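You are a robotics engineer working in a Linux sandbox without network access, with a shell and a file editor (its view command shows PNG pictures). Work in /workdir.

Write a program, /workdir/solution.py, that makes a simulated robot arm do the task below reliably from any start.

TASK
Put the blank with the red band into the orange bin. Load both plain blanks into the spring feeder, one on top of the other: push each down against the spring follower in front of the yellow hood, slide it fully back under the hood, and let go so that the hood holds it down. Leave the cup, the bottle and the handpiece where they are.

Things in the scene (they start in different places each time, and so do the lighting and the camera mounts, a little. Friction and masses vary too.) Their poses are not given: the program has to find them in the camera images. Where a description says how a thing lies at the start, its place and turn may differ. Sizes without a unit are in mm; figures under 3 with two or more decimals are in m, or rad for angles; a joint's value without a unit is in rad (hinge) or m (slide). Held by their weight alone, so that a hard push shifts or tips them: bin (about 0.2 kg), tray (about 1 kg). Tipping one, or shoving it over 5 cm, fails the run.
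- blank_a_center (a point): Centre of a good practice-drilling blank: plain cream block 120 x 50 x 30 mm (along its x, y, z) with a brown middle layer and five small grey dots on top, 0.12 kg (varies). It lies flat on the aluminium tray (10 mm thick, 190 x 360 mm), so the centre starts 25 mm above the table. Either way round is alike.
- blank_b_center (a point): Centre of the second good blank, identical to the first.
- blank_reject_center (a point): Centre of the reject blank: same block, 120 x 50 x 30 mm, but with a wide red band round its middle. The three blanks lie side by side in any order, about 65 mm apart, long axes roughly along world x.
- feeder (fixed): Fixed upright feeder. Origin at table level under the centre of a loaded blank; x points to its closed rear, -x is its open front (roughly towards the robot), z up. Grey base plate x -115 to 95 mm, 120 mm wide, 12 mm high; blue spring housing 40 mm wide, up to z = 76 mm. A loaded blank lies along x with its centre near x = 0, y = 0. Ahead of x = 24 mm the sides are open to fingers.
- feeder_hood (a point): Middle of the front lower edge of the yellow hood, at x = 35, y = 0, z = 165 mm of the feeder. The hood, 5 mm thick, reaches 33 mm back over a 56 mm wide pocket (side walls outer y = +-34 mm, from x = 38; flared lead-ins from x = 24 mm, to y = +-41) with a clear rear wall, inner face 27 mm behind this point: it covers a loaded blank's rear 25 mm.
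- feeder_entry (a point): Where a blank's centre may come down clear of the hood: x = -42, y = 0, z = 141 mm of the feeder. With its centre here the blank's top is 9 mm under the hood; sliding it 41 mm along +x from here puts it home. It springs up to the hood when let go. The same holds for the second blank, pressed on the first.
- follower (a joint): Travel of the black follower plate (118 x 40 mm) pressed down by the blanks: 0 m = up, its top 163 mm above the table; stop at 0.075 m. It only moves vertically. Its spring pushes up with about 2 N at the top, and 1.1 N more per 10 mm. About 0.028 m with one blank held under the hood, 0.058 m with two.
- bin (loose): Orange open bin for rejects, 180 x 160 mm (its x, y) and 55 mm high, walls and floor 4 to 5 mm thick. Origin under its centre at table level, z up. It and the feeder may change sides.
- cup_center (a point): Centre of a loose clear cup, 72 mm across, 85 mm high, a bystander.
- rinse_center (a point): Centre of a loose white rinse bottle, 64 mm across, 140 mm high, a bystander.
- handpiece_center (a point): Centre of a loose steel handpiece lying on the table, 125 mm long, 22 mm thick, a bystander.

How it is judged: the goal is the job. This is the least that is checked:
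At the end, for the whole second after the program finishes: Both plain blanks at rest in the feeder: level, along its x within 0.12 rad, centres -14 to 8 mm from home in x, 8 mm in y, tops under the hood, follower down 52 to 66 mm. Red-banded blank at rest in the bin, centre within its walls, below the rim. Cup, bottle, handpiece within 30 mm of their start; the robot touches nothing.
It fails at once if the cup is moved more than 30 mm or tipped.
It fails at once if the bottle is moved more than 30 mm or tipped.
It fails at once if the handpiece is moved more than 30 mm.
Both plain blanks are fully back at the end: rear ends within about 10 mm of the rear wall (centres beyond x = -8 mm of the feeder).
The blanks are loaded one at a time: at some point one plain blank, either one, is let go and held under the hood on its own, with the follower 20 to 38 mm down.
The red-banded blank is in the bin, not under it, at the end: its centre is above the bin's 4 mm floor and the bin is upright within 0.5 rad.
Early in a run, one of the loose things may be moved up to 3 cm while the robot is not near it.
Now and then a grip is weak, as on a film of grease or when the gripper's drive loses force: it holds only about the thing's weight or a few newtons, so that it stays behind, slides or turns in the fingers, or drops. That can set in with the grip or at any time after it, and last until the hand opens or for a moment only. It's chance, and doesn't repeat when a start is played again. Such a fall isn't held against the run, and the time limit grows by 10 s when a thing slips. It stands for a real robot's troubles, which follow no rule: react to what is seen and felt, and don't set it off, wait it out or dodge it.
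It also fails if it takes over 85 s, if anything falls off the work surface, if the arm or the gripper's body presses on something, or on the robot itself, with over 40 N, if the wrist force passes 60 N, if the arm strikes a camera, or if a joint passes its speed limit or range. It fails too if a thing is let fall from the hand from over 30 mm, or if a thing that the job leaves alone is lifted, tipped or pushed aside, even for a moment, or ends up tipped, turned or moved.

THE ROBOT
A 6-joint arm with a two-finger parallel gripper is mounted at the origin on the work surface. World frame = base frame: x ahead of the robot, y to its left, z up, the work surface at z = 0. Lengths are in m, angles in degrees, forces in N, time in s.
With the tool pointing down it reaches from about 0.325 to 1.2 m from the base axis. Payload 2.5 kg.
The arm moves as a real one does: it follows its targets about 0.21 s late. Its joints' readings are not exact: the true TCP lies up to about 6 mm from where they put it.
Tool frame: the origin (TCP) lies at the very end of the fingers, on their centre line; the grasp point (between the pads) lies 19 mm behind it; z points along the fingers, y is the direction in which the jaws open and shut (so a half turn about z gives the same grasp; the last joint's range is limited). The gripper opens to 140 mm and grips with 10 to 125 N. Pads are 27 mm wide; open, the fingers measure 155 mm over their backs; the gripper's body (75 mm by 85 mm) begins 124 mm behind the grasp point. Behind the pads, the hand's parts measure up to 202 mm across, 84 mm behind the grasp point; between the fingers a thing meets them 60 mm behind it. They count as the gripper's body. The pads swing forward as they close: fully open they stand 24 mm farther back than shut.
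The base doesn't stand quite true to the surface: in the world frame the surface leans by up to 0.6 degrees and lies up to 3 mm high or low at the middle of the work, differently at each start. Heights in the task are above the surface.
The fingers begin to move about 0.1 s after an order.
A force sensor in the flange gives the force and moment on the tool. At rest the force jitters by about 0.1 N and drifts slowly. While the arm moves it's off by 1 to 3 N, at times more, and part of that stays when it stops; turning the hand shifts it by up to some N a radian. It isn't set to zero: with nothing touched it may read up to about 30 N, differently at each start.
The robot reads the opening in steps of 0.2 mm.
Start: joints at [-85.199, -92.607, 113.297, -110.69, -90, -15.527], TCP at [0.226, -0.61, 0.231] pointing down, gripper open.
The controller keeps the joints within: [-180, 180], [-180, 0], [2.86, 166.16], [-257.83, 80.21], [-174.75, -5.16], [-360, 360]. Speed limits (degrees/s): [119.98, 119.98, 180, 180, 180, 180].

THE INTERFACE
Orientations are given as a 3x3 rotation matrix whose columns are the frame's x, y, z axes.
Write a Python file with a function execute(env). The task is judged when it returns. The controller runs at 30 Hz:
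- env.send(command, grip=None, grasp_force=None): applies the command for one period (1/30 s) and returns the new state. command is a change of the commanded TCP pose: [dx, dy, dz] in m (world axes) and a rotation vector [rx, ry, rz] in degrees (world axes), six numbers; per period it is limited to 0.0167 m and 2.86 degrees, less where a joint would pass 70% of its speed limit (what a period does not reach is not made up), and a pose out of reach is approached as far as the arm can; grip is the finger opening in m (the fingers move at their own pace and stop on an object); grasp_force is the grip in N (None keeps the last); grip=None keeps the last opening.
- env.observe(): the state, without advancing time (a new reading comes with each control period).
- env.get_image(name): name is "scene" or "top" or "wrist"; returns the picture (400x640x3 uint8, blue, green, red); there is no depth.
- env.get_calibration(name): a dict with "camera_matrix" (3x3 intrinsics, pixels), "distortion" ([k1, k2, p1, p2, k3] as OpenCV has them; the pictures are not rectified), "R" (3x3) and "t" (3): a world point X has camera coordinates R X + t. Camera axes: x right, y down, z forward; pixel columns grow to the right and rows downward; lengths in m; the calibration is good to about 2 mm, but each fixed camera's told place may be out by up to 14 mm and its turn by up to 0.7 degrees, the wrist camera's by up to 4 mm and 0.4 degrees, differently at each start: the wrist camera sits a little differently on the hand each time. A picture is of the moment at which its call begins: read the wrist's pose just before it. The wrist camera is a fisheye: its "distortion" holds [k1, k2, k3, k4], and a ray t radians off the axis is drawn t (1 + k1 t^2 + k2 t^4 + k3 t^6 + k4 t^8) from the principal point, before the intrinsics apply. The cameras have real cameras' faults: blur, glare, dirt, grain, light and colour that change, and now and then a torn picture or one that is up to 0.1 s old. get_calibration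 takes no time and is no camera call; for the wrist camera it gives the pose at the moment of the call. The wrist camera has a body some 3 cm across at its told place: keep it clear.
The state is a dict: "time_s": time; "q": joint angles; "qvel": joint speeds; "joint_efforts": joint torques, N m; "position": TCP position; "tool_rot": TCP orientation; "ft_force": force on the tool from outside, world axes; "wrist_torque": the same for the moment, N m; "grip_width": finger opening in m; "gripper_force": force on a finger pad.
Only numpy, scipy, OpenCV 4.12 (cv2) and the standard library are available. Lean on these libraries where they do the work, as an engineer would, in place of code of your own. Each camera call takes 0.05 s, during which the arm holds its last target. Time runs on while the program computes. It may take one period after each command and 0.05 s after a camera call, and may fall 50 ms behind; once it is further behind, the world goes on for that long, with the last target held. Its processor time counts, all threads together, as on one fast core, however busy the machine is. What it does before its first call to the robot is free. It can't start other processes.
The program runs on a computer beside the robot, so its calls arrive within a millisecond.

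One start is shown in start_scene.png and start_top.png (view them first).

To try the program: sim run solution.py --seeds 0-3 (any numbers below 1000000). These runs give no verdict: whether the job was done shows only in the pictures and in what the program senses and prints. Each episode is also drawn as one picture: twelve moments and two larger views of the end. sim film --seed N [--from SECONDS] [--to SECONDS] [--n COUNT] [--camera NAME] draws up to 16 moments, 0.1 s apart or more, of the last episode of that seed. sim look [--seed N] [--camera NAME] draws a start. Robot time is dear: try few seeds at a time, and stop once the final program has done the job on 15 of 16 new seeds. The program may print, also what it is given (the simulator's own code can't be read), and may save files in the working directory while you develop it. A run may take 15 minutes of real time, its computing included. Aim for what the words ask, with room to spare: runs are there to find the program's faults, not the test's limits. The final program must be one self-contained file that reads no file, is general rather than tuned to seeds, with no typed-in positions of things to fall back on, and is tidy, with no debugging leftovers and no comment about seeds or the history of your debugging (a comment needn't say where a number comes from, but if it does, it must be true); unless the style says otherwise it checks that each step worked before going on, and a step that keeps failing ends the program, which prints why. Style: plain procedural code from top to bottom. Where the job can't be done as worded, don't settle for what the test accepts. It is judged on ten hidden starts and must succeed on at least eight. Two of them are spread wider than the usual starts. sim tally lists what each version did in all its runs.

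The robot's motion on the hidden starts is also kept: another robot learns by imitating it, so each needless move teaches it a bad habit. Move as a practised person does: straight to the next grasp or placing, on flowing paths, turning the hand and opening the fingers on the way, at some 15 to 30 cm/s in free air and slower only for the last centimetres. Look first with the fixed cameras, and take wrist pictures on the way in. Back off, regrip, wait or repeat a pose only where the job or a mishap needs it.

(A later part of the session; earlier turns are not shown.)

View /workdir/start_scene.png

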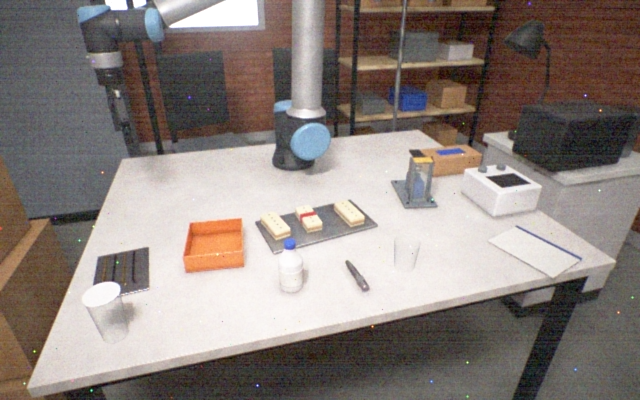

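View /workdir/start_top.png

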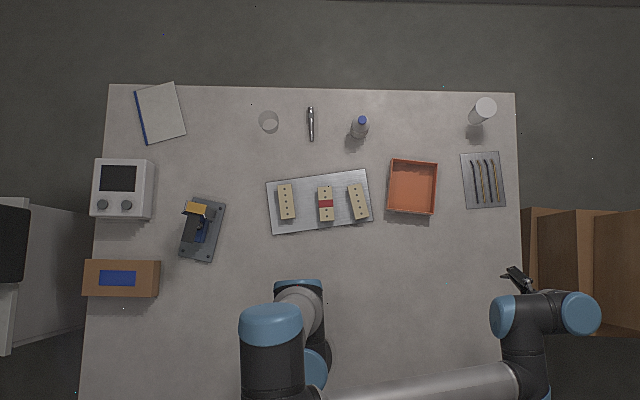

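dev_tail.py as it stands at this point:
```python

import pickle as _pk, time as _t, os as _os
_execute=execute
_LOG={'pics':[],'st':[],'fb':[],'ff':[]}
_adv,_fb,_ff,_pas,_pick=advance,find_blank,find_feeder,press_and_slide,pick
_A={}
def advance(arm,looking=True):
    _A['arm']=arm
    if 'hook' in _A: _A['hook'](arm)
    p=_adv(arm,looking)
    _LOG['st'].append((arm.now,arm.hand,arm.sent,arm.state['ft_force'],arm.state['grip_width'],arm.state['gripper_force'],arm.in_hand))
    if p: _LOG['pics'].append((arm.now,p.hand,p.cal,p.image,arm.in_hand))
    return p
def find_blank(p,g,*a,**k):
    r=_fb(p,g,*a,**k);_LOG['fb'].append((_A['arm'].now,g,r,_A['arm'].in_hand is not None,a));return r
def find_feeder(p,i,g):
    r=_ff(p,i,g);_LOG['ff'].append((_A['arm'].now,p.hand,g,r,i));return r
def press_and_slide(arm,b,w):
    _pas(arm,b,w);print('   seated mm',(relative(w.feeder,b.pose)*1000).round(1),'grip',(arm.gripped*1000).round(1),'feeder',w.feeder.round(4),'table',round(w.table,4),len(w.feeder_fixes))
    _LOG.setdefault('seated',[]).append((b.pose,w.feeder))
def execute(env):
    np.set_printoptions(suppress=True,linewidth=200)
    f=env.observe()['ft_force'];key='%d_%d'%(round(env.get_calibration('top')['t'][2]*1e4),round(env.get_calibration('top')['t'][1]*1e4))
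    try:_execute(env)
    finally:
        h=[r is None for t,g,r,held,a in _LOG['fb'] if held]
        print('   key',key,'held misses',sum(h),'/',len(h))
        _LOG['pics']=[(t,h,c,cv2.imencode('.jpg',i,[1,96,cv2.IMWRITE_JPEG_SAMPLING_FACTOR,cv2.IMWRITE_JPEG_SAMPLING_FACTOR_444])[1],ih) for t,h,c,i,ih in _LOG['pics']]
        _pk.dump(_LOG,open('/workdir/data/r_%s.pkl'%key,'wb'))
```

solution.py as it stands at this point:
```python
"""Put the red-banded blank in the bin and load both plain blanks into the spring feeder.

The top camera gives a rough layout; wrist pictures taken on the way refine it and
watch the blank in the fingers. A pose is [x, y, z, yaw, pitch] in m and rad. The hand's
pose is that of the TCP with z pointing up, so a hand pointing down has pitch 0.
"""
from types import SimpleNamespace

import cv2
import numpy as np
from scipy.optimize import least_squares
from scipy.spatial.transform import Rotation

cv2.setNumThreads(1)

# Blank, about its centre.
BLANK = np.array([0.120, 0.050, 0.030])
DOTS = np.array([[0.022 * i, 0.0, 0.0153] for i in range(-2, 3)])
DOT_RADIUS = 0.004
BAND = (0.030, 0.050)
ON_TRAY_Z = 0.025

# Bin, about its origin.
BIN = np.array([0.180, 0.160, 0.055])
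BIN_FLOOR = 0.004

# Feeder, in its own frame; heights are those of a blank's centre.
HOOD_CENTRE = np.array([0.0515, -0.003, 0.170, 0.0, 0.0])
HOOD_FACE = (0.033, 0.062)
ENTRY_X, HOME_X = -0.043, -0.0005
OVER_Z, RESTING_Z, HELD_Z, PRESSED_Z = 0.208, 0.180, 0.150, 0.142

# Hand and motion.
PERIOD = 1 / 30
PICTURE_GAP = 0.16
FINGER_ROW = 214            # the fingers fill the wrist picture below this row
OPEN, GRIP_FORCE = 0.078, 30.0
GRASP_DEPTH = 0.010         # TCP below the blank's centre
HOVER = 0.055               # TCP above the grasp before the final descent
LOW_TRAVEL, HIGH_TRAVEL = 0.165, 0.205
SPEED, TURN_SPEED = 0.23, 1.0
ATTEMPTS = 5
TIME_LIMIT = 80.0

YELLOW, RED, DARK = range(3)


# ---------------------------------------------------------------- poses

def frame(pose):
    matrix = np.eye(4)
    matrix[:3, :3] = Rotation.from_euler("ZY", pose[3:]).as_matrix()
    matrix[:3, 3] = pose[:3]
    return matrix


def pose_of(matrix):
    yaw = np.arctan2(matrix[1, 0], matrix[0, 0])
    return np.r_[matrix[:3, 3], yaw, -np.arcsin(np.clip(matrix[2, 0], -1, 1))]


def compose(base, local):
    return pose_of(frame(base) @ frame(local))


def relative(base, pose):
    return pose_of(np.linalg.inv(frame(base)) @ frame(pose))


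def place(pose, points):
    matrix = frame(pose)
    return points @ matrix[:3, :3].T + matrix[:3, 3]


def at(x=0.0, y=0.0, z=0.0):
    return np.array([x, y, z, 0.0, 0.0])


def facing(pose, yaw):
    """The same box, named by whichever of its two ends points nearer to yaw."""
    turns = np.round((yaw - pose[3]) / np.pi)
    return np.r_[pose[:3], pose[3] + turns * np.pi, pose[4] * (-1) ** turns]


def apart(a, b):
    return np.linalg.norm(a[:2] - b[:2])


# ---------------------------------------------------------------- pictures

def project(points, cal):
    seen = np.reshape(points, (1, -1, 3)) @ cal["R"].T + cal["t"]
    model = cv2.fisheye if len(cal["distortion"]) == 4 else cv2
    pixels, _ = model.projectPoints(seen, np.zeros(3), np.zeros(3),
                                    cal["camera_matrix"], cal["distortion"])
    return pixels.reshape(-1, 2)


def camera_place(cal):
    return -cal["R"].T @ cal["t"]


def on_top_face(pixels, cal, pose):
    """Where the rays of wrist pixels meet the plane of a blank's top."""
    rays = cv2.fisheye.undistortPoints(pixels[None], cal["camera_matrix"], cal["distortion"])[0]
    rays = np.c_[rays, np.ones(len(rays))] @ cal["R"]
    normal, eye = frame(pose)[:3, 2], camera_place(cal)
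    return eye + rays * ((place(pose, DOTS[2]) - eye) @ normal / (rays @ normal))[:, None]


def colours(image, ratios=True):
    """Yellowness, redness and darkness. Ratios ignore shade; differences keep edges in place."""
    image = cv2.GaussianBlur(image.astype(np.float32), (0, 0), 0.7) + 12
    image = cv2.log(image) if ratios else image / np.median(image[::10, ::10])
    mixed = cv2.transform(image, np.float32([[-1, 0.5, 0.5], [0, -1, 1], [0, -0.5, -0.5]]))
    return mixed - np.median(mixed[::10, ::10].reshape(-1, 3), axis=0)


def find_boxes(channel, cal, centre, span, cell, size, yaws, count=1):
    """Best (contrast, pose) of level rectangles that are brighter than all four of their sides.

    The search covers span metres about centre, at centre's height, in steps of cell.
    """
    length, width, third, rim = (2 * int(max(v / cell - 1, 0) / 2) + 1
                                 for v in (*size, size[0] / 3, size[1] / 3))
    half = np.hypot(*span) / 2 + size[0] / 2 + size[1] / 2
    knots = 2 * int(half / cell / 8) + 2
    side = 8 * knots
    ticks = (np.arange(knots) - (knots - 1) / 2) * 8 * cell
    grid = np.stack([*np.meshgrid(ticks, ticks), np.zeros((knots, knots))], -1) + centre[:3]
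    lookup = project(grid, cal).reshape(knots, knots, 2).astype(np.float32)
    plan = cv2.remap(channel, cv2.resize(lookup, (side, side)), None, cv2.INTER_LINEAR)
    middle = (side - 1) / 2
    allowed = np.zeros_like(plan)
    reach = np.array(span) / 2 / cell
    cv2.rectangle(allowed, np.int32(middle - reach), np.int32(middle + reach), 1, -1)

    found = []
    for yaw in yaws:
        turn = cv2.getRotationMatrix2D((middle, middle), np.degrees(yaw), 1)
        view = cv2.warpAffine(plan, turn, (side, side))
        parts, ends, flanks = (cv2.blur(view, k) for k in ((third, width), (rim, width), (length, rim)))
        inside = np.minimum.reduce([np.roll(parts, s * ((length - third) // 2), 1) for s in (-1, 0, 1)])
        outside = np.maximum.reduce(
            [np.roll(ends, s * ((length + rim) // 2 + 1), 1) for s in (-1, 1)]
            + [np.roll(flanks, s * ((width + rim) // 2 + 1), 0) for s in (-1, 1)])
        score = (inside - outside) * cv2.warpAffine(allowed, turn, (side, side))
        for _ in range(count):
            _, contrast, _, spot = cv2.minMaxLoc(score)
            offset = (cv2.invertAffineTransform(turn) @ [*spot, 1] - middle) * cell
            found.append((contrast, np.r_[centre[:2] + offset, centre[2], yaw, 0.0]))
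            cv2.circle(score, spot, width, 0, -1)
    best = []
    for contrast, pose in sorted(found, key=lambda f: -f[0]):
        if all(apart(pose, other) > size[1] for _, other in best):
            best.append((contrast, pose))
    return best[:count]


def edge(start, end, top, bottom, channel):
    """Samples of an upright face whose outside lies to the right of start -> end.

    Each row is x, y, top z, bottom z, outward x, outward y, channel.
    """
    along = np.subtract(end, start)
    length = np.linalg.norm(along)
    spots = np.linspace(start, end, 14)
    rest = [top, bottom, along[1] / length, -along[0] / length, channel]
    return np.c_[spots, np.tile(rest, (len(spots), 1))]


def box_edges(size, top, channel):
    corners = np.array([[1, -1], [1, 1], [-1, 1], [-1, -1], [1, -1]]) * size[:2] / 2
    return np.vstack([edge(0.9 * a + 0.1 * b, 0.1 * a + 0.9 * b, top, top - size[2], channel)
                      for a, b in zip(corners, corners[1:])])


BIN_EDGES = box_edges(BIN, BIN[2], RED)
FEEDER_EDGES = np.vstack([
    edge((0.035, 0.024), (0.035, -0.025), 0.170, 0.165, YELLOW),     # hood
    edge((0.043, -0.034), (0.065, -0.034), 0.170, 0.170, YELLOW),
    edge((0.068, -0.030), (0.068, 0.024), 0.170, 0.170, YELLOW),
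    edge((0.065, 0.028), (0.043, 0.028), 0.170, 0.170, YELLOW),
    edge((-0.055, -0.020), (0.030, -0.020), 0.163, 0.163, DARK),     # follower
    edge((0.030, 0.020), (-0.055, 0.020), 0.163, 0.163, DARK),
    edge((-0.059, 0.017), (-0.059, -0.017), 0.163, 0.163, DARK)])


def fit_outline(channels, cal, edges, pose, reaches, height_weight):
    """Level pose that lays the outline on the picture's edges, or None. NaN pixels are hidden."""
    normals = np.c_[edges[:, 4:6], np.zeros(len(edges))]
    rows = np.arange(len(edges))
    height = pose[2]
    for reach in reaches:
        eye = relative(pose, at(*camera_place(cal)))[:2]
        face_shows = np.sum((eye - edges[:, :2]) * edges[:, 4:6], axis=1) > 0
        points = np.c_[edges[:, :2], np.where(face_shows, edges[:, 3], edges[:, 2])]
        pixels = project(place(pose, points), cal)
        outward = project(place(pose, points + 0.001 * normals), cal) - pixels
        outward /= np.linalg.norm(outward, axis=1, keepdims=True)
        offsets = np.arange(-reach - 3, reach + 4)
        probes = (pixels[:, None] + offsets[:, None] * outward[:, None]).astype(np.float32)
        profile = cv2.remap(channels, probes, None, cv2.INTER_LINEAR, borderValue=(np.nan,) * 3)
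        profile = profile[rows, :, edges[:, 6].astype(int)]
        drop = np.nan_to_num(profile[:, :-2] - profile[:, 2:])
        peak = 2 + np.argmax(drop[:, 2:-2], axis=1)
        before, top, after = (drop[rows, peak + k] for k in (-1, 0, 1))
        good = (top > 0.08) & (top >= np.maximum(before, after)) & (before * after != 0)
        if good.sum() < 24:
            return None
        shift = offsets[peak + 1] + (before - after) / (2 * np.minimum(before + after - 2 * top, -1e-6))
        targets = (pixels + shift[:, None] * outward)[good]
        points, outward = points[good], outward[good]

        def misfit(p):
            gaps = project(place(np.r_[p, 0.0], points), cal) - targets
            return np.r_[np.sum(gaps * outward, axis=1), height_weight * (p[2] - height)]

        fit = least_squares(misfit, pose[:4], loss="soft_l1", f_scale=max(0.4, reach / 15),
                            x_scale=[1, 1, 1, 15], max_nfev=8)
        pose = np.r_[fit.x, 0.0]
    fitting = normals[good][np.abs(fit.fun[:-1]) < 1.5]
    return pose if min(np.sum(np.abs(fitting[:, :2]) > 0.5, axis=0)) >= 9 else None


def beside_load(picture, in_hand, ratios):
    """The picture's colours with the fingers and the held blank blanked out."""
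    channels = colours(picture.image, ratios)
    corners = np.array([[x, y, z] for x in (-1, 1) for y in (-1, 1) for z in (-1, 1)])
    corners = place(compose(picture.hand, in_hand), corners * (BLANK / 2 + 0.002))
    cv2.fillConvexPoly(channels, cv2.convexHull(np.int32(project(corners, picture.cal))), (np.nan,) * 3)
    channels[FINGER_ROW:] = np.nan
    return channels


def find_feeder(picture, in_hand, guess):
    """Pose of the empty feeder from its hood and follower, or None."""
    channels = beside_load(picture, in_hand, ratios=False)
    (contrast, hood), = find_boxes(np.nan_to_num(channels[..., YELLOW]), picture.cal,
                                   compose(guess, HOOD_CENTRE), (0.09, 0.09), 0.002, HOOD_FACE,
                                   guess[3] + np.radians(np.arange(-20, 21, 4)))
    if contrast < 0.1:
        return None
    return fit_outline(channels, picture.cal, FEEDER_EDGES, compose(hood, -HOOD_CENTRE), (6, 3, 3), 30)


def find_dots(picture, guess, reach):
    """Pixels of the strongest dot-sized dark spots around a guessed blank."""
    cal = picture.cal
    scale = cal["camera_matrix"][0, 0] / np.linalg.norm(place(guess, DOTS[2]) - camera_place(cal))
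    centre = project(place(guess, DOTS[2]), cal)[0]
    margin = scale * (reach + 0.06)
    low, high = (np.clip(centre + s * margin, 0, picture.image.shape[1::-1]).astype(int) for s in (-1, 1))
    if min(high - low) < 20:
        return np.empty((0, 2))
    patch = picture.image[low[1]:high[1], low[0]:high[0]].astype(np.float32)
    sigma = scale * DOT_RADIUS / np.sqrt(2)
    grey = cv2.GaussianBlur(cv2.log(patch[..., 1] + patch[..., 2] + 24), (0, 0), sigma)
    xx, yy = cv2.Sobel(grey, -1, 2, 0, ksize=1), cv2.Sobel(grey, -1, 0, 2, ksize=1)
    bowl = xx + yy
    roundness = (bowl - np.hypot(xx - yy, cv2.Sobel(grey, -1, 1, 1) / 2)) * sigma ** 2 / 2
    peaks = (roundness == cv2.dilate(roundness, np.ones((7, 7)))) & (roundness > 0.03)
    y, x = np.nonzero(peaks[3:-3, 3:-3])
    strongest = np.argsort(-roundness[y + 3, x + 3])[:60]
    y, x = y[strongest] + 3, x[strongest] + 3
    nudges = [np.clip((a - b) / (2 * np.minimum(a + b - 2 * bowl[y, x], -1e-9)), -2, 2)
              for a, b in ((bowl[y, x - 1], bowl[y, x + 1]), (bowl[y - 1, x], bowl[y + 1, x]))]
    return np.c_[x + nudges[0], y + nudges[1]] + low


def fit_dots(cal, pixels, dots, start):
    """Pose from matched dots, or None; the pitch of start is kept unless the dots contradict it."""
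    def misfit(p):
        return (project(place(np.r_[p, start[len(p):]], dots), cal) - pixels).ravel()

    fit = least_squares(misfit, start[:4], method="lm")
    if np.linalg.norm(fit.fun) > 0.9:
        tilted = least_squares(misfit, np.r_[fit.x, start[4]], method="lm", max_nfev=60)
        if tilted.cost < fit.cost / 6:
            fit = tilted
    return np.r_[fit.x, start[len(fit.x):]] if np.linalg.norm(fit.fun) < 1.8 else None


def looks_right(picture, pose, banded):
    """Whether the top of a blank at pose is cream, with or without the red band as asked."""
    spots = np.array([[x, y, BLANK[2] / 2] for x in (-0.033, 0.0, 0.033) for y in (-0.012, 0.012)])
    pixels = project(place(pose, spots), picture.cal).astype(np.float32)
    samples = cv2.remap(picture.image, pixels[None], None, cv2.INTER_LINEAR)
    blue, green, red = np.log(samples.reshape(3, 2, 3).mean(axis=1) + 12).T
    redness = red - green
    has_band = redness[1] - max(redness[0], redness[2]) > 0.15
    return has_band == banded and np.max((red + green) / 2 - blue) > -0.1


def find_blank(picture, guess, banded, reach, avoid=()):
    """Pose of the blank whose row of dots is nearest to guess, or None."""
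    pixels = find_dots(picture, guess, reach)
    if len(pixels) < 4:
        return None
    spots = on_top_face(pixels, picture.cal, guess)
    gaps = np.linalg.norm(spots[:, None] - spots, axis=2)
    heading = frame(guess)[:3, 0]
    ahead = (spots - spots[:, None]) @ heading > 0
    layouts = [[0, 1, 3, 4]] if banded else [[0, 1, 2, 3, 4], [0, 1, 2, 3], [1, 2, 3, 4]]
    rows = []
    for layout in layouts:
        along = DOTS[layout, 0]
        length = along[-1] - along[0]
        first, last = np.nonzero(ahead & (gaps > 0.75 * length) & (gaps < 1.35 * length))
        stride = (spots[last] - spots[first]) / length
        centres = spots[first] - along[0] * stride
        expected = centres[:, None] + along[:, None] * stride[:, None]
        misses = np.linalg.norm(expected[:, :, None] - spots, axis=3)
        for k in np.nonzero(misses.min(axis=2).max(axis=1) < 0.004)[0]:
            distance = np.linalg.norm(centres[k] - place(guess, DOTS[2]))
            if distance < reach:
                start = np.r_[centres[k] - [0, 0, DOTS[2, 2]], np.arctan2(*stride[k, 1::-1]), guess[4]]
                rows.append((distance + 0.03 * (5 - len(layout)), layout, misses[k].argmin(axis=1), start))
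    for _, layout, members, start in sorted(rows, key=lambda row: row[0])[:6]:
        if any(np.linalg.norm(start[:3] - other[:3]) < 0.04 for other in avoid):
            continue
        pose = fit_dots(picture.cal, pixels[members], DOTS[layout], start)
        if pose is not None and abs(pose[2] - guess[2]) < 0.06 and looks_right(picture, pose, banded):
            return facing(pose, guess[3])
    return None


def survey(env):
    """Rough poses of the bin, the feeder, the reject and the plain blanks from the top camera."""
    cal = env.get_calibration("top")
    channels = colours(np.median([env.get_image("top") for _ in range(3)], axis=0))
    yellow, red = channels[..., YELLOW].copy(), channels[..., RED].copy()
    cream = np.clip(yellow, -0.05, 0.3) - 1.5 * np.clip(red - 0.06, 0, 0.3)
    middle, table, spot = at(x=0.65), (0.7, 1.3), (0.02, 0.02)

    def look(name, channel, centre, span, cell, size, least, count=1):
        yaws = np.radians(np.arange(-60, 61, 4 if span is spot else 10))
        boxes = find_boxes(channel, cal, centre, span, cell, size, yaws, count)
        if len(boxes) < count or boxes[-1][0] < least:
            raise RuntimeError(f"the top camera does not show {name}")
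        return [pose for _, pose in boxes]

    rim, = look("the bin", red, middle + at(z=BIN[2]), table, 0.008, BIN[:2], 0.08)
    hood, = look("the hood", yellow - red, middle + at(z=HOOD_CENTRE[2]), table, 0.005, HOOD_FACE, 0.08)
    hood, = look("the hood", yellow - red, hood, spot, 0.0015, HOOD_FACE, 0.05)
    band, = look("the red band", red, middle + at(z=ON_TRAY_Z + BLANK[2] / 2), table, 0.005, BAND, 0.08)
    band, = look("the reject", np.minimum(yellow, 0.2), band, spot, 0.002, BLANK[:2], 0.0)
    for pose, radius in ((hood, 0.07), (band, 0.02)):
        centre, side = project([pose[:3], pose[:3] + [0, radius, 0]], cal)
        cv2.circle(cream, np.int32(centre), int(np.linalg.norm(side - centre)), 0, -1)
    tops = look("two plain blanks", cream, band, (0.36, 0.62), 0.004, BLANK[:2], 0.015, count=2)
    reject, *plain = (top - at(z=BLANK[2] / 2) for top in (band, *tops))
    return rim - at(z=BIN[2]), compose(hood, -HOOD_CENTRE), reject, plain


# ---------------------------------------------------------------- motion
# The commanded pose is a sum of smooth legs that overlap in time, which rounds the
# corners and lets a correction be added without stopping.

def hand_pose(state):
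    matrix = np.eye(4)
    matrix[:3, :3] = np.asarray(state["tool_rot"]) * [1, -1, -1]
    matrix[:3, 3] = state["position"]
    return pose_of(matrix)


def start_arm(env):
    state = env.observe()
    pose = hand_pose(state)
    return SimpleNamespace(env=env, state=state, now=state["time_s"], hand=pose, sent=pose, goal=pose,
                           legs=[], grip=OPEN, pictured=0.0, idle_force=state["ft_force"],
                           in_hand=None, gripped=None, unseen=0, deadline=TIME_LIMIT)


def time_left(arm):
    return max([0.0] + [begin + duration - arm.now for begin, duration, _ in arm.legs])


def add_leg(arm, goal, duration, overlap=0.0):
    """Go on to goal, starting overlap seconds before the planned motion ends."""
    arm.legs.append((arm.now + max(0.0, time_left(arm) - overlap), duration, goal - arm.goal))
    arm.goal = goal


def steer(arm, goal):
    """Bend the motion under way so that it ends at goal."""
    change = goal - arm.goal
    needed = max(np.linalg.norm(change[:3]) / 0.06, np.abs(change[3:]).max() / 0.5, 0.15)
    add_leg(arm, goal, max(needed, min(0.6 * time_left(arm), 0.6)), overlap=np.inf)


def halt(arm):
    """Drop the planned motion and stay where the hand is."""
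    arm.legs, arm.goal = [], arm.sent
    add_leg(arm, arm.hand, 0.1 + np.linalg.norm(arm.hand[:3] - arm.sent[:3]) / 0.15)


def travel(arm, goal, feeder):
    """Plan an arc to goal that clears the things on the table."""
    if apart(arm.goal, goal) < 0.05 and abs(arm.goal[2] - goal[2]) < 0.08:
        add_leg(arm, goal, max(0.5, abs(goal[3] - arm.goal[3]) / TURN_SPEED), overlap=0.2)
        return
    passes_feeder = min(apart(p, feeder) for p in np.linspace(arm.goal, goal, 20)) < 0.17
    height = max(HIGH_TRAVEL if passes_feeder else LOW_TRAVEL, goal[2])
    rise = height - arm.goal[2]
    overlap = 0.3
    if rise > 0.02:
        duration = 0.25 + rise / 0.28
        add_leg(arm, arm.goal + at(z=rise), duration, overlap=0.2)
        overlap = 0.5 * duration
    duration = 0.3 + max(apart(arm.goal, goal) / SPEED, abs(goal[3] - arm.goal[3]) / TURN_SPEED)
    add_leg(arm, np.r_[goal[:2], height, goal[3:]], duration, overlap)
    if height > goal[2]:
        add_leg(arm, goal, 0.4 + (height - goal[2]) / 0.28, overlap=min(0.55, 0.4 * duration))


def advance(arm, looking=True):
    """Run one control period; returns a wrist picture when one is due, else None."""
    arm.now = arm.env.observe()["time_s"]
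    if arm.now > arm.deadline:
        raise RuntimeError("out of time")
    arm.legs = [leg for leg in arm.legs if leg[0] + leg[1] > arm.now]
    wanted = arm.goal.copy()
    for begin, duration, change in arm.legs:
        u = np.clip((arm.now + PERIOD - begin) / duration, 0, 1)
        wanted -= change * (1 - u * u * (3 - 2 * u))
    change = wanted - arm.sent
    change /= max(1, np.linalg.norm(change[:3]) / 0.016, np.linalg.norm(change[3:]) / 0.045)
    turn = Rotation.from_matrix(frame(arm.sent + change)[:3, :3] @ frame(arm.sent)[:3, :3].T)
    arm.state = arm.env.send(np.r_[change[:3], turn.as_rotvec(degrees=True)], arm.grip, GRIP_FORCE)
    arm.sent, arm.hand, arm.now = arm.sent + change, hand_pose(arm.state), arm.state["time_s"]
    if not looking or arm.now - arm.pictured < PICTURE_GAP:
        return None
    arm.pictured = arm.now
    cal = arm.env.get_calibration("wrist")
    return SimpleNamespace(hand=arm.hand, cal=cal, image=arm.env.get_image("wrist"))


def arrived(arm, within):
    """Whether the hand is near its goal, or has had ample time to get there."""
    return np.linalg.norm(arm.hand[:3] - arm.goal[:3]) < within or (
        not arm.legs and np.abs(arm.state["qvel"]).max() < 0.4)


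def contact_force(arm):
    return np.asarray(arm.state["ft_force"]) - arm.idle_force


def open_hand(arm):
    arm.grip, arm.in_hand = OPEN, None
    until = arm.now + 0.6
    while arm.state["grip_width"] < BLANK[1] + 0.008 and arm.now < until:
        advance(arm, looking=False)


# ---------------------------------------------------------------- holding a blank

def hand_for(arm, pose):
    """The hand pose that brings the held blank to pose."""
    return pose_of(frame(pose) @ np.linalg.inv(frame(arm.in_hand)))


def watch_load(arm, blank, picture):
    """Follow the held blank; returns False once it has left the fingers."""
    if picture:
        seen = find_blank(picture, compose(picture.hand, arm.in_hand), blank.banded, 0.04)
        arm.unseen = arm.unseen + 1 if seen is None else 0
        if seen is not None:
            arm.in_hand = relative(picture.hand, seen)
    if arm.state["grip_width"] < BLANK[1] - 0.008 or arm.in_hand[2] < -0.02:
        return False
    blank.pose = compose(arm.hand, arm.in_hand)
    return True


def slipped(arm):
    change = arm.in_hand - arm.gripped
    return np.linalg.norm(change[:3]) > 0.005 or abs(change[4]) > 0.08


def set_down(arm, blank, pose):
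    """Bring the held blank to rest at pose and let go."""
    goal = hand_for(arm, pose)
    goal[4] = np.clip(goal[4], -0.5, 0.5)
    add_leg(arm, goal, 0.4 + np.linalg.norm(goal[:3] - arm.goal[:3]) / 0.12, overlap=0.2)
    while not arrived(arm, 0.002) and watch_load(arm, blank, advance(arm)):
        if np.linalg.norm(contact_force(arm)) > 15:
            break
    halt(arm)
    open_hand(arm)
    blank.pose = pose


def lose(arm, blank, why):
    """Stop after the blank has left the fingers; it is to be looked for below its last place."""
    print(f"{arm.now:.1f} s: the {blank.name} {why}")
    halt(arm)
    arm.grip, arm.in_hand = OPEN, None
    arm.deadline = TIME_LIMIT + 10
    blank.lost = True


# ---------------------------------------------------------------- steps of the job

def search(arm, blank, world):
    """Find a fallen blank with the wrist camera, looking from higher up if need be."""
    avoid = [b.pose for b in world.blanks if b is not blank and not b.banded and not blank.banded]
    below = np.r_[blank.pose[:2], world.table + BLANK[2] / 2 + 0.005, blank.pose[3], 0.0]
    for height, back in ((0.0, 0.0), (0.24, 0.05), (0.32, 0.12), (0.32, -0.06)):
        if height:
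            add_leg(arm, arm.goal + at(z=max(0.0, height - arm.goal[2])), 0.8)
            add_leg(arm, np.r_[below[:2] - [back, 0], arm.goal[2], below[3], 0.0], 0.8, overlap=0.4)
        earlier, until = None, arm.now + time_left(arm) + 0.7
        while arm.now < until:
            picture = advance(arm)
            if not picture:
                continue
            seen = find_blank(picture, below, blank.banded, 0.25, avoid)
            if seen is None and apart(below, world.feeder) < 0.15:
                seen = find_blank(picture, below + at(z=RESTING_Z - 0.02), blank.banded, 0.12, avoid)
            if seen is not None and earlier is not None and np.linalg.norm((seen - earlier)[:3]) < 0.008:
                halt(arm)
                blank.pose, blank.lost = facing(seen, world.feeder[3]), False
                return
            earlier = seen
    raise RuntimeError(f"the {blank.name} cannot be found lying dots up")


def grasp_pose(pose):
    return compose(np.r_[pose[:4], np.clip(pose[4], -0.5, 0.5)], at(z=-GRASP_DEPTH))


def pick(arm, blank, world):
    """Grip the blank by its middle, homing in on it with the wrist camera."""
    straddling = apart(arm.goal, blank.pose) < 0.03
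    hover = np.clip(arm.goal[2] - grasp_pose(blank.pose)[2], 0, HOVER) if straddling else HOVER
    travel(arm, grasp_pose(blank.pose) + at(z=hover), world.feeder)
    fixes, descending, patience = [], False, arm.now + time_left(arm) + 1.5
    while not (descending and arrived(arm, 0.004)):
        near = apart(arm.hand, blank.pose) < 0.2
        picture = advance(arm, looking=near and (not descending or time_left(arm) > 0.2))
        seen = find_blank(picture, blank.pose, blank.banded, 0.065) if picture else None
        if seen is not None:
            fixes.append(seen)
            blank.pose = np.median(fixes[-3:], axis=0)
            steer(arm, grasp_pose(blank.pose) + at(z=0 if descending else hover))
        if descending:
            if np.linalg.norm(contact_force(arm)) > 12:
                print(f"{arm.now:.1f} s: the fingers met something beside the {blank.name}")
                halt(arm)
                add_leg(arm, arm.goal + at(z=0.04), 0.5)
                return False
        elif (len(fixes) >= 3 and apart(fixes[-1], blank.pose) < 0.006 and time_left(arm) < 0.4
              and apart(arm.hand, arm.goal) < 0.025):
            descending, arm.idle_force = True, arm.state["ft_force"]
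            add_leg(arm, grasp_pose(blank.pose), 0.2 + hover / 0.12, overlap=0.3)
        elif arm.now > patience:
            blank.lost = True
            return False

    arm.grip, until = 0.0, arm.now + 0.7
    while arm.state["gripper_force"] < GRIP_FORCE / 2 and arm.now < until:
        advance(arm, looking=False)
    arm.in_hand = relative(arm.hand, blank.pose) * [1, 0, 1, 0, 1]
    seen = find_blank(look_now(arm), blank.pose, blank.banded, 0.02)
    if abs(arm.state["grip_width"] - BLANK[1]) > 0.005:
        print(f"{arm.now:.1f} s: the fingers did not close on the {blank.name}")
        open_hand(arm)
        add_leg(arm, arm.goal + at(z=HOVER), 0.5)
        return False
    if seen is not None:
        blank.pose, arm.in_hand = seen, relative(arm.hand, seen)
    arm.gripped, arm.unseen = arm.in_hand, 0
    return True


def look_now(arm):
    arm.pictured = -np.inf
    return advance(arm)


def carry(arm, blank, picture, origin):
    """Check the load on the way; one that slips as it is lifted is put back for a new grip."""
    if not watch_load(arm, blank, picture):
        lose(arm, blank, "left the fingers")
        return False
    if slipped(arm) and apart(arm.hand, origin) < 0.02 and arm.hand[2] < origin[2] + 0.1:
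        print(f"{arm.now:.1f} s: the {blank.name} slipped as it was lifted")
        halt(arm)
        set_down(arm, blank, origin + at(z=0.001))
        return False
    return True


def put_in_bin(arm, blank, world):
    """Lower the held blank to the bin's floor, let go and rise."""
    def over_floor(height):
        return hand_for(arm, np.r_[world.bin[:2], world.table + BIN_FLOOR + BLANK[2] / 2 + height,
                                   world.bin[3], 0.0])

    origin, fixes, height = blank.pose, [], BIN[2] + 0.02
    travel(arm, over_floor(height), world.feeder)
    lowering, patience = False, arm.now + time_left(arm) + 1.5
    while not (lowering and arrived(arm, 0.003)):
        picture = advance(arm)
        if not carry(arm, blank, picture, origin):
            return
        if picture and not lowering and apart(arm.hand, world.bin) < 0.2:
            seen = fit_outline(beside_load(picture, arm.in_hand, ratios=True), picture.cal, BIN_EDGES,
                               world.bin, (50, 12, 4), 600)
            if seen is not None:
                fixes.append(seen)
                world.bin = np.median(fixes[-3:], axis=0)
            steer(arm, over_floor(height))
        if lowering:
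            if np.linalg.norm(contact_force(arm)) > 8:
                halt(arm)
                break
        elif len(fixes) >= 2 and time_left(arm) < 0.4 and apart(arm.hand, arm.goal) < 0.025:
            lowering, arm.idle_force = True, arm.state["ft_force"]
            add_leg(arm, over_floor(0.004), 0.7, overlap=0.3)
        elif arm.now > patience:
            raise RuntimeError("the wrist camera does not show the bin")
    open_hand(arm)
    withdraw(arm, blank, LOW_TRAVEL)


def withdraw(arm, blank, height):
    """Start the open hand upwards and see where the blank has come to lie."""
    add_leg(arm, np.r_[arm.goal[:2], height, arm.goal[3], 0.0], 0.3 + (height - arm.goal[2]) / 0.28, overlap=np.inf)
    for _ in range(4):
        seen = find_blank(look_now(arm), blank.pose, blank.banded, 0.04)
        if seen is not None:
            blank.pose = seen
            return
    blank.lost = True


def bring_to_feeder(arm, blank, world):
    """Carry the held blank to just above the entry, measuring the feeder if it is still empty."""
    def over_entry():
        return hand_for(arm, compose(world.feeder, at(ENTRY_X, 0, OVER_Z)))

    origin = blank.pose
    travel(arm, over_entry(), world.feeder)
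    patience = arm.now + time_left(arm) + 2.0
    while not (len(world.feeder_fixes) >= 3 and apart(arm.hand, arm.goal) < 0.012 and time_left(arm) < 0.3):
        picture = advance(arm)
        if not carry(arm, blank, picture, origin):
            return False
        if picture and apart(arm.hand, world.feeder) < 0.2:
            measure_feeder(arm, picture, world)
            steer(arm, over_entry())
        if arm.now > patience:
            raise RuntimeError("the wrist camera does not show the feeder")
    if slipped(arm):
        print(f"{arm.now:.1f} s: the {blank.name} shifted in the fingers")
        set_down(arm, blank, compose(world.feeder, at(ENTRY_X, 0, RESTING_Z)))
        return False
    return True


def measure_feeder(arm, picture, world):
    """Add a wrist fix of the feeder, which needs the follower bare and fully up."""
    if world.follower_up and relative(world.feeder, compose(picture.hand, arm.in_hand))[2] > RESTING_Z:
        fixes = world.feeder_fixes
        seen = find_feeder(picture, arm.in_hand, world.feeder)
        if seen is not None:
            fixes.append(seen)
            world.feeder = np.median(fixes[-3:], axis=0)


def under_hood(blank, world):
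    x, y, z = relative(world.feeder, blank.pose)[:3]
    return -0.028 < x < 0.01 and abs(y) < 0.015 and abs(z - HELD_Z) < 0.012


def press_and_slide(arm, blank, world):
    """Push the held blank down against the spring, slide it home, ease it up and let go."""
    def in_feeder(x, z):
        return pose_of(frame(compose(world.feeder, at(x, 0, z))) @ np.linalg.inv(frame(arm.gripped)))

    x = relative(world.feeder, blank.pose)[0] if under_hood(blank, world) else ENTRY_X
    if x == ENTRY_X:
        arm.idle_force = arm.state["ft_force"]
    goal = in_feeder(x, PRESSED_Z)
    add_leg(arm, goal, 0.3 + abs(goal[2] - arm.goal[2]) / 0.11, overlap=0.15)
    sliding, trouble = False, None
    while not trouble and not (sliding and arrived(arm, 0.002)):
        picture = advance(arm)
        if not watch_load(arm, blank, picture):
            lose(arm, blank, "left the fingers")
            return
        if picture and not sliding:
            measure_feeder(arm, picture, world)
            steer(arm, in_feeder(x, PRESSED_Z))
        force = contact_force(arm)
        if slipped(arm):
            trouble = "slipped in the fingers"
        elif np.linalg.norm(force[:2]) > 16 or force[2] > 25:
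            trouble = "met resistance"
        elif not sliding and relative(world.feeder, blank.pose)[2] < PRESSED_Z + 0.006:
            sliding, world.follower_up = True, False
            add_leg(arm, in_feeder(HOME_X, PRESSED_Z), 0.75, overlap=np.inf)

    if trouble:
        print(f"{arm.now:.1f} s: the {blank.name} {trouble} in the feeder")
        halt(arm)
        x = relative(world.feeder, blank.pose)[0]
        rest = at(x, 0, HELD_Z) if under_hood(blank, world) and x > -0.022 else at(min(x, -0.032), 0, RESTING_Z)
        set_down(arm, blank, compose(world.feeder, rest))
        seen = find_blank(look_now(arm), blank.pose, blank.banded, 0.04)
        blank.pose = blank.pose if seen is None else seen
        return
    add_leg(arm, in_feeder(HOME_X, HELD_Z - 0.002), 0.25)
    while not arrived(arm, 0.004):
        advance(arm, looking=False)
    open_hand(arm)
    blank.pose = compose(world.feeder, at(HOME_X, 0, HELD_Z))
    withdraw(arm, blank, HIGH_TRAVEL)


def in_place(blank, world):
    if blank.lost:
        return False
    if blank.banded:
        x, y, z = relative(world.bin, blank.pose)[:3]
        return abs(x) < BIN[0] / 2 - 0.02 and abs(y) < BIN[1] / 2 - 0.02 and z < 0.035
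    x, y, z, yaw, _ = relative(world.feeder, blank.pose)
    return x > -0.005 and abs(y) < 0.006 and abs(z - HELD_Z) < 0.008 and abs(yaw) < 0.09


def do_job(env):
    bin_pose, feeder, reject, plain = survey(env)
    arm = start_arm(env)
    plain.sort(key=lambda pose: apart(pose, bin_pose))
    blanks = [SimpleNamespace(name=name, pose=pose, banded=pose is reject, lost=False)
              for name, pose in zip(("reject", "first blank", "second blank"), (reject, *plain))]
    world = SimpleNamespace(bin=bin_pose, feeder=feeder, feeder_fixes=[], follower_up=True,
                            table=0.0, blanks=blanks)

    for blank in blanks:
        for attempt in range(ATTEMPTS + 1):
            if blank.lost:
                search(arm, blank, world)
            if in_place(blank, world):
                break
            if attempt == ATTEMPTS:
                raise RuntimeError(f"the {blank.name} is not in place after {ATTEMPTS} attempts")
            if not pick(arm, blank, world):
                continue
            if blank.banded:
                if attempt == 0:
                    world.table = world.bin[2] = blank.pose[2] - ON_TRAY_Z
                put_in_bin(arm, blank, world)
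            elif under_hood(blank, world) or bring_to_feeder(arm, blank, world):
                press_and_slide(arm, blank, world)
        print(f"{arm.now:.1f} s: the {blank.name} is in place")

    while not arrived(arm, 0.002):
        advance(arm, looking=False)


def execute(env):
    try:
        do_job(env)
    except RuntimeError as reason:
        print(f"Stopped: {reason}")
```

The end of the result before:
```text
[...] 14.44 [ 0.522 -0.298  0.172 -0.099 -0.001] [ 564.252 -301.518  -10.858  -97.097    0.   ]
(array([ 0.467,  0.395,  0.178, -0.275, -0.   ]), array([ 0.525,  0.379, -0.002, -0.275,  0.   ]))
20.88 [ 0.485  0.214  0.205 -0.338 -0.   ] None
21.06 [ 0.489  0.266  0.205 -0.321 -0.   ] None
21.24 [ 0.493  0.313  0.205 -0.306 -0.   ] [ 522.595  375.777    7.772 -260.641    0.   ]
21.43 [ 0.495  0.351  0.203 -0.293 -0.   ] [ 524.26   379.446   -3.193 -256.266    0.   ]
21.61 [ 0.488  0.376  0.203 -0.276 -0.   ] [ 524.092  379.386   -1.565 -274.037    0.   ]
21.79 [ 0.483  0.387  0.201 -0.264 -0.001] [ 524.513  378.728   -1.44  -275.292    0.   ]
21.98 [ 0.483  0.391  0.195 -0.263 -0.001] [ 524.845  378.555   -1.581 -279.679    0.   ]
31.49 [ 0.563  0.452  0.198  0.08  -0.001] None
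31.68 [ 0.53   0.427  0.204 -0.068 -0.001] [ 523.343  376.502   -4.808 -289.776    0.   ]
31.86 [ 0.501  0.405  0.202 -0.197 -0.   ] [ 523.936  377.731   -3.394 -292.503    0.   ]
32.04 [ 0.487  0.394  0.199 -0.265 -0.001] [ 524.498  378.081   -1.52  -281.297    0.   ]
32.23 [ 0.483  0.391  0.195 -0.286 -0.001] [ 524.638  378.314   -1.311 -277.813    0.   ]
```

```bash
cd /workdir; cat > t3.py <<'E'
import pickle,sys,cv2,numpy as np,glob
import solution as S
from types import SimpleNamespace as NS
np.set_printoptions(precision=2,suppress=True,linewidth=200)
for f in glob.glob('data/r_*.pkl'):
    L=pickle.load(open(f,'rb'))
    if 'seated' not in L: continue
    b,F=L['seated'][0];F=F.copy()
    if abs(S.relative(F,b)[2]-.15)>.012: continue
    F[2]=b[2]-.15;print(f)
    for t,h,c,j,ih in L['pics']:
        if not any(x[0]==t for x in L['ff']): continue
        ch=S.beside_load(NS(hand=h,cal=c,image=cv2.imdecode(j,1)),ih,False);o=[]
        for E in S.FEEDER_EDGES.reshape(7,14,-1):
            d=np.arange(-4,4,.1)/1000
            P=E[:,None,:3]+d[None,:,None]*np.c_[E[:,4:6],np.zeros(14)][:,None]
            uv=S.project(S.place(F,P.reshape(-1,3)),c).reshape(14,-1,2).astype(np.float32)
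            pr=cv2.remap(ch,uv,None,1)[...,int(E[0,6])];g=pr[:,:-12]-pr[:,12:]
            ok=~np.isnan(g).any(1)
            o.append(np.median(d[6+g[ok].argmax(1)])*1000 if ok.any() else np.nan)
        o=np.array(o);print(round(t,2),o,'len %.2f wid %.2f fol %.2f'%(o[0]+o[2],o[1]+o[3],o[4]+o[5]))
E
python3 t3.py
```

```text
data/r_16501_5939.pkl
13.39 [ 1.2  -1.45 -1.9   0.35  2.75 -1.2   1.95] len -0.70 wid -1.10 fol 1.55
13.57 [ 1.15 -1.05 -1.8  -0.1   2.8  -1.3   1.7 ] len -0.65 wid -1.15 fol 1.50
13.76 [ 0.95 -1.05 -1.45 -0.55  1.2  -1.4    nan] len -0.50 wid -1.60 fol -0.20
13.94 [ 0.65 -0.8  -1.55 -0.8  -0.6  -1.3    nan] len -0.90 wid -1.60 fol -1.90
14.12 [ 0.6  -0.85 -1.5  -0.9   3.3  -1.5    nan] len -0.90 wid -1.75 fol 1.80
14.31 [ 0.4  -0.3  -1.35 -1.3   1.05 -1.45   nan] len -0.95 wid -1.60 fol -0.40
14.49 [ 0.25 -0.2  -1.3  -1.45  0.4  -1.35   nan] len -1.05 wid -1.65 fol -0.95
14.68 [ 0.1   0.   -1.25 -1.7   0.95 -1.65   nan] len -1.15 wid -1.70 fol -0.70
data/r_16544_5992.pkl
13.16 [ 0.7  -0.95 -3.4  -2.4  -0.75 -3.1   1.3 ] len -2.70 wid -3.35 fol -3.85
13.34 [ 0.8  -0.2  -1.25 -2.3  -0.25 -2.25  1.4 ] len -0.45 wid -2.50 fol -2.50
13.53 [ 0.75  0.1  -1.2  -2.1   0.1  -1.4    nan] len -0.45 wid -2.00 fol -1.30
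13.71 [ 0.4  0.1 -0.9 -1.7  0.5 -0.7  nan] len -0.50 wid -1.60 fol -0.20
13.89 [ 0.25  0.2  -0.7  -1.3   0.35 -1.8    nan] len -0.45 wid -1.10 fol -1.45
14.07 [ 0.2  -0.2  -0.9  -0.7   0.25 -1.55   nan] len -0.70 wid -0.90 fol -1.30
14.26 [ 0.15 -0.3  -0.75 -0.5   0.45 -1.35   nan] len -0.60 wid -0.80 fol -0.90
14.44 [ 0.2  -0.3  -1.1  -0.75  0.65 -1.55   nan] len -0.90 wid -1.05 fol -0.90
```

```bash
cd /workdir; cat > ed.py <<'E'
s=open('solution.py').read()
def rep(a,b,n=1):
    global s
    assert s.count(a)==n,(s.count(a),a)
    s=s.replace(a,b)
def between(a,b,new):
    global s
    i=s.index(a);j=s.index(b,i);s=s[:i]+new+s[j:]
def save(): open('solution.py','w').write(s)
E
python3 - <<'E'
exec(open('ed.py').read())
between("FEEDER_EDGES = ","def fit_outline",'''FEEDER_EDGES = np.vstack([                                           # as the colours show them
    edge((0.0351, 0.024), (0.0351, -0.025), 0.170, 0.165, YELLOW),   # hood
    edge((0.043, -0.0337), (0.065, -0.0337), 0.170, 0.170, YELLOW),
    edge((0.0672, -0.030), (0.0672, 0.024), 0.170, 0.170, YELLOW),
    edge((0.065, 0.0270), (0.043, 0.0270), 0.170, 0.170, YELLOW),
    edge((-0.055, -0.020), (0.030, -0.020), 0.163, 0.163, DARK),     # follower
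    edge((0.030, 0.019), (-0.055, 0.019), 0.163, 0.163, DARK),
    edge((-0.059, 0.017), (-0.059, -0.017), 0.163, 0.163, DARK)])


''')
rep("pose, reaches, height_weight):","pose, reaches, known_height):")
rep("    height = pose[2]\n","    free = [0, 1, 3] if known_height else [0, 1, 2, 3]\n")
between("        def misfit(p):\n            gaps","    return pose if min(",'''        def misfit(values):
            trial = pose.copy()
            trial[free] = values
            return np.sum((project(place(trial, points), cal) - targets) * outward, axis=1)

        fit = least_squares(misfit, pose[free], loss="soft_l1", f_scale=max(0.4, reach / 15),
                            x_scale="jac", max_nfev=8)
        pose = pose.copy()
        pose[free] = fit.x
    fitting = normals[good][np.abs(fit.fun) < 1.5]
''')
rep("(6, 3, 3), 30)","(6, 3, 3), False)")
rep("(50, 12, 4), 600)","(50, 12, 4), known_height=True)")
between("    sigma = scale * DOT_RADIUS","def fit_dots",'''    grey = cv2.GaussianBlur(cv2.log(patch[..., 1] + patch[..., 2] + 24), (0, 0), 1.0)
    ticks = np.arange(-size, size + 1)
    disc = np.clip(np.hypot(*np.meshgrid(ticks, ticks)) - scale * DOT_RADIUS, -1, 1).astype(np.float32)
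    likeness = cv2.matchTemplate(grey - grey.max(), disc, cv2.TM_CCOEFF_NORMED)
    depth = cv2.matchTemplate(grey - grey.max(), disc / disc.size, cv2.TM_CCOEFF)
    peaks = (depth == cv2.dilate(depth, np.ones((7, 7)))) & (likeness > 0.65) & (depth > 0.003)
    y, x = np.nonzero(peaks[1:-1, 1:-1])
    best = np.argsort(-likeness[y + 1, x + 1])[:40]
    y, x = y[best] + 1, x[best] + 1
    across = summit(depth[y, x - 1], depth[y, x], depth[y, x + 1])
    down = summit(depth[y - 1, x], depth[y, x], depth[y + 1, x])
    return np.c_[x + across, y + down] + low + size


''')
rep('''"""Pixels of the strongest dot-sized dark spots around a guessed blank."""''','''"""Pixels of the dot-shaped dark spots around a guessed blank, however faint."""''')
rep("    if min(high - low) < 20:","    size = int(1.6 * scale * DOT_RADIUS) + 1\n    if min(high - low) < 2 * size + 8:")
rep("offsets[peak + 1] + (before - after) / (2 * np.minimum(before + after - 2 * top, -1e-6))","offsets[peak + 1] + summit(before, top, after)")
rep("def colours(",'''def summit(before, top, after):
    """Offset of a parabola's peak from the middle of three samples."""
    return (before - after) / (2 * np.minimum(before + after - 2 * top, -1e-9))


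def colours(''')
between("def looks_right","def find_blank",'''def top_colours(picture, pose, stations):
    """Mean log colour of a blank's top plane at each station along its length."""
    spots = np.array([[x, y, BLANK[2] / 2] for x in stations for y in (-0.016, -0.010, 0.010, 0.016)])
    pixels = project(place(pose, spots), picture.cal).astype(np.float32)
    samples = cv2.remap(picture.image, pixels[None], None, cv2.INTER_LINEAR, borderMode=cv2.BORDER_REPLICATE)
    return np.log(samples.reshape(-1, 4, 3).mean(axis=1) + 12)


def is_banded(picture, pose):
    _, green, red = top_colours(picture, pose, (-0.033, 0.0, 0.033)).T
    redness = red - green
    return redness[1] - max(redness[0], redness[2]) > 0.15


def end_contrast(picture, pose):
    """How plainly the colour changes at the two ends; settles which dot of a row is hidden."""
    blue, green, red = top_colours(picture, pose, (-0.066, -0.054, 0.054, 0.067)).T
    steps = np.abs(np.diff([red - blue, green / 2], axis=1)).sum(axis=0)
    return np.minimum(steps[[0, 2]], 0.2).sum()


''')
between("def find_blank","    spots = on_top_face",'''def find_blank(picture, guess, banded, reach, avoid=()):
    """Pose of the blank whose row of dots is nearest to guess, or None."""
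    pixels = find_dots(picture, guess, reach)
    if len(pixels) < 4:
        return None
''')
rep("rows.append((distance + 0.03 * (5 - len(layout)), layout, misses[k].argmin(axis=1), start))",
"""doubt = distance + 0.03 * (5 - len(layout)) - 0.15 * end_contrast(picture, start)
                rows.append((doubt, layout, misses[k].argmin(axis=1), start))""")
rep("looks_right(picture, pose, banded)","is_banded(picture, pose) == banded")
rep("def survey(env):",'''def track_blank(picture, guess, banded):
    """Pose of a blank known to be close to guess, from as few as two dots, or None."""
    pixels = find_dots(picture, guess, 0.01)
    if len(pixels) >= 2:
        dots = np.delete(DOTS, 2, axis=0) if banded else DOTS
        misses = np.linalg.norm(place(guess, dots)[:, None] - on_top_face(pixels, picture.cal, guess), axis=2)
        shown = misses.min(axis=1) < 0.004
        if shown.sum() >= 4:
            pose = fit_dots(picture.cal, pixels[misses.argmin(axis=1)[shown]], dots[shown], guess)
            if pose is not None:
                return pose
        elif np.sum(misses.min(axis=1) < 0.0015) >= 2 and np.ptp(misses.min(axis=1)[shown]) < 0.001:
            return guess
    return find_blank(picture, guess, banded, 0.04)


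def survey(env):''')
rep('"""Pose of a blank known to be close to guess, from as few as two dots, or None."""','"""Pose of a blank expected at guess, or None. Under glare two unmoved dots confirm the guess."""')
between("        seen = find_blank(picture, compose(picture.hand, arm.in_hand)","    if arm.state[\"grip_width\"] < BLANK[1] - 0.008",'''        seen = track_blank(picture, compose(picture.hand, arm.in_hand), blank.banded)
        if seen is not None and between_pads(relative(picture.hand, seen)):
            arm.in_hand = relative(picture.hand, seen)
''')
rep("def watch_load(",'''def between_pads(in_hand):
    return abs(in_hand[1]) < 0.008 and abs(in_hand[3]) < 0.06


def watch_load(''')
rep("""    return np.linalg.norm(change[:3]) > 0.005 or abs(change[4]) > 0.08
""","""    return (np.linalg.norm(change[:3]) > 0.005 or abs(change[4]) > 0.08
            or arm.state["gripper_force"] < GRIP_FORCE / 4)
""")
between("    goal = hand_for(arm, pose)\n    goal[4]","    halt(arm)\n    open_hand",'''    halt(arm)
    until = arm.now + 2.0
    while arm.now < until and np.linalg.norm(contact_force(arm)) < 20:
        picture = advance(arm)
        if not watch_load(arm, blank, picture):
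            break
        if picture:
            goal = hand_for(arm, pose)
            if np.linalg.norm((goal - arm.hand) * [1, 1, 1, 0.1, 0.05]) < 0.004:
                break
            steer(arm, np.r_[goal[:4], np.clip(goal[4], -0.5, 0.5)])
''')
rep("""        halt(arm)
        set_down(arm, blank, origin""","        set_down(arm, blank, origin")
rep("""        halt(arm)
        x = relative(world.feeder, blank.pose)[0]""","        x = relative(world.feeder, blank.pose)[0]")
rep("at(min(x, -0.032), 0, RESTING_Z)","at(np.clip(x, ENTRY_X, -0.032), 0, RESTING_Z)")
rep(", gripped=None, unseen=0,",", gripped=None,")
rep("arm.gripped, arm.unseen = arm.in_hand, 0","arm.gripped = arm.in_hand")
rep("""    if seen is not None:
        blank.pose, arm.in_hand""","""    if seen is not None and between_pads(relative(arm.hand, seen)):
        blank.pose, arm.in_hand""")
rep("seen = find_blank(look_now(arm), blank.pose, blank.banded, 0.04)\n        if seen","seen = track_blank(look_now(arm), blank.pose, blank.banded)\n        if seen")
rep("""            world.feeder = np.median(fixes[-3:], axis=0)
""","""            world.feeder = np.median(fixes[-3:], axis=0)
            world.feeder[2] = np.clip(world.feeder[2], world.table - 0.006, world.table + 0.006)
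""")
rep("BLANK[:2], 0.015, count=2","BLANK[:2], 0.01, count=2")
save()
E
sed -i 's/_adv,_fb,_ff,_pas,_pick=advance,find_blank,/_tb=track_blank\n_adv,_fb,_ff,_pas,_pick=advance,find_blank,/' dev_tail.py
python3 - <<'E'
s=open('dev_tail.py').read()
s=s.replace("def find_feeder(","def track_blank(p,g,*a):\n    n=len(_LOG['fb']);r=_tb(p,g,*a);del _LOG['fb'][n:];_LOG['fb'].append((_A['arm'].now,g,r,_A['arm'].in_hand is not None,a));return r\ndef find_feeder(")
open('dev_tail.py','w').write(s)
E
cat > t4.py <<'E'
import pickle,sys,cv2,numpy as np,glob,time
import solution as S
from types import SimpleNamespace as NS
np.set_printoptions(precision=2,suppress=True,linewidth=200)
for f in glob.glob('data/r_*.pkl'):
    L=pickle.load(open(f,'rb'));P={p[0]:p for p in L['pics']};n=[0,0,0];d=[];T=[]
    for t,g,r,held,a in L['fb']:
        if t not in P: continue
        _,h,c,j,ih=P[t];pic=NS(hand=h,cal=c,image=cv2.imdecode(j,1));t0=time.time()
        q=S.track_blank(pic,g,a[0]) if held or len(a)==1 else S.find_blank(pic,g,*a)
        T.append(time.time()-t0)
        n[0]+=1;n[1]+=r is not None;n[2]+=q is not None
        if q is not None and r is not None: d.append((q-r)*1000)
    print(f,n,np.median(d,0),np.percentile(np.abs(d),95,0),np.abs(d).max(0),np.mean(T),max(T))
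E
python3 t4.py
```

```text
data/r_16501_5939.pkl [100, 99, 96] [-0.03 -0.    0.1  -0.15  0.  ] [0.09 0.07 0.4  1.43 0.  ] [0.14 0.21 0.47 2.04 0.  ] 0.005046994686126709 0.010731220245361328
data/r_16740_6001.pkl [232, 81, 114] [0.02 0.04 0.03 0.44 0.  ] [0.18 0.25 0.59 1.93 0.  ] [ 28.26  37.03   3.6  580.13 797.12] 0.006052313179805361 0.014046907424926758
data/r_16544_5992.pkl [96, 90, 90] [-0.    0.02  0.01 -0.08  0.  ] [0.07 0.06 0.24 0.39 0.  ] [21.94  2.04  0.32  0.7   0.  ] 0.0046206216017405195 0.007512092590332031
```

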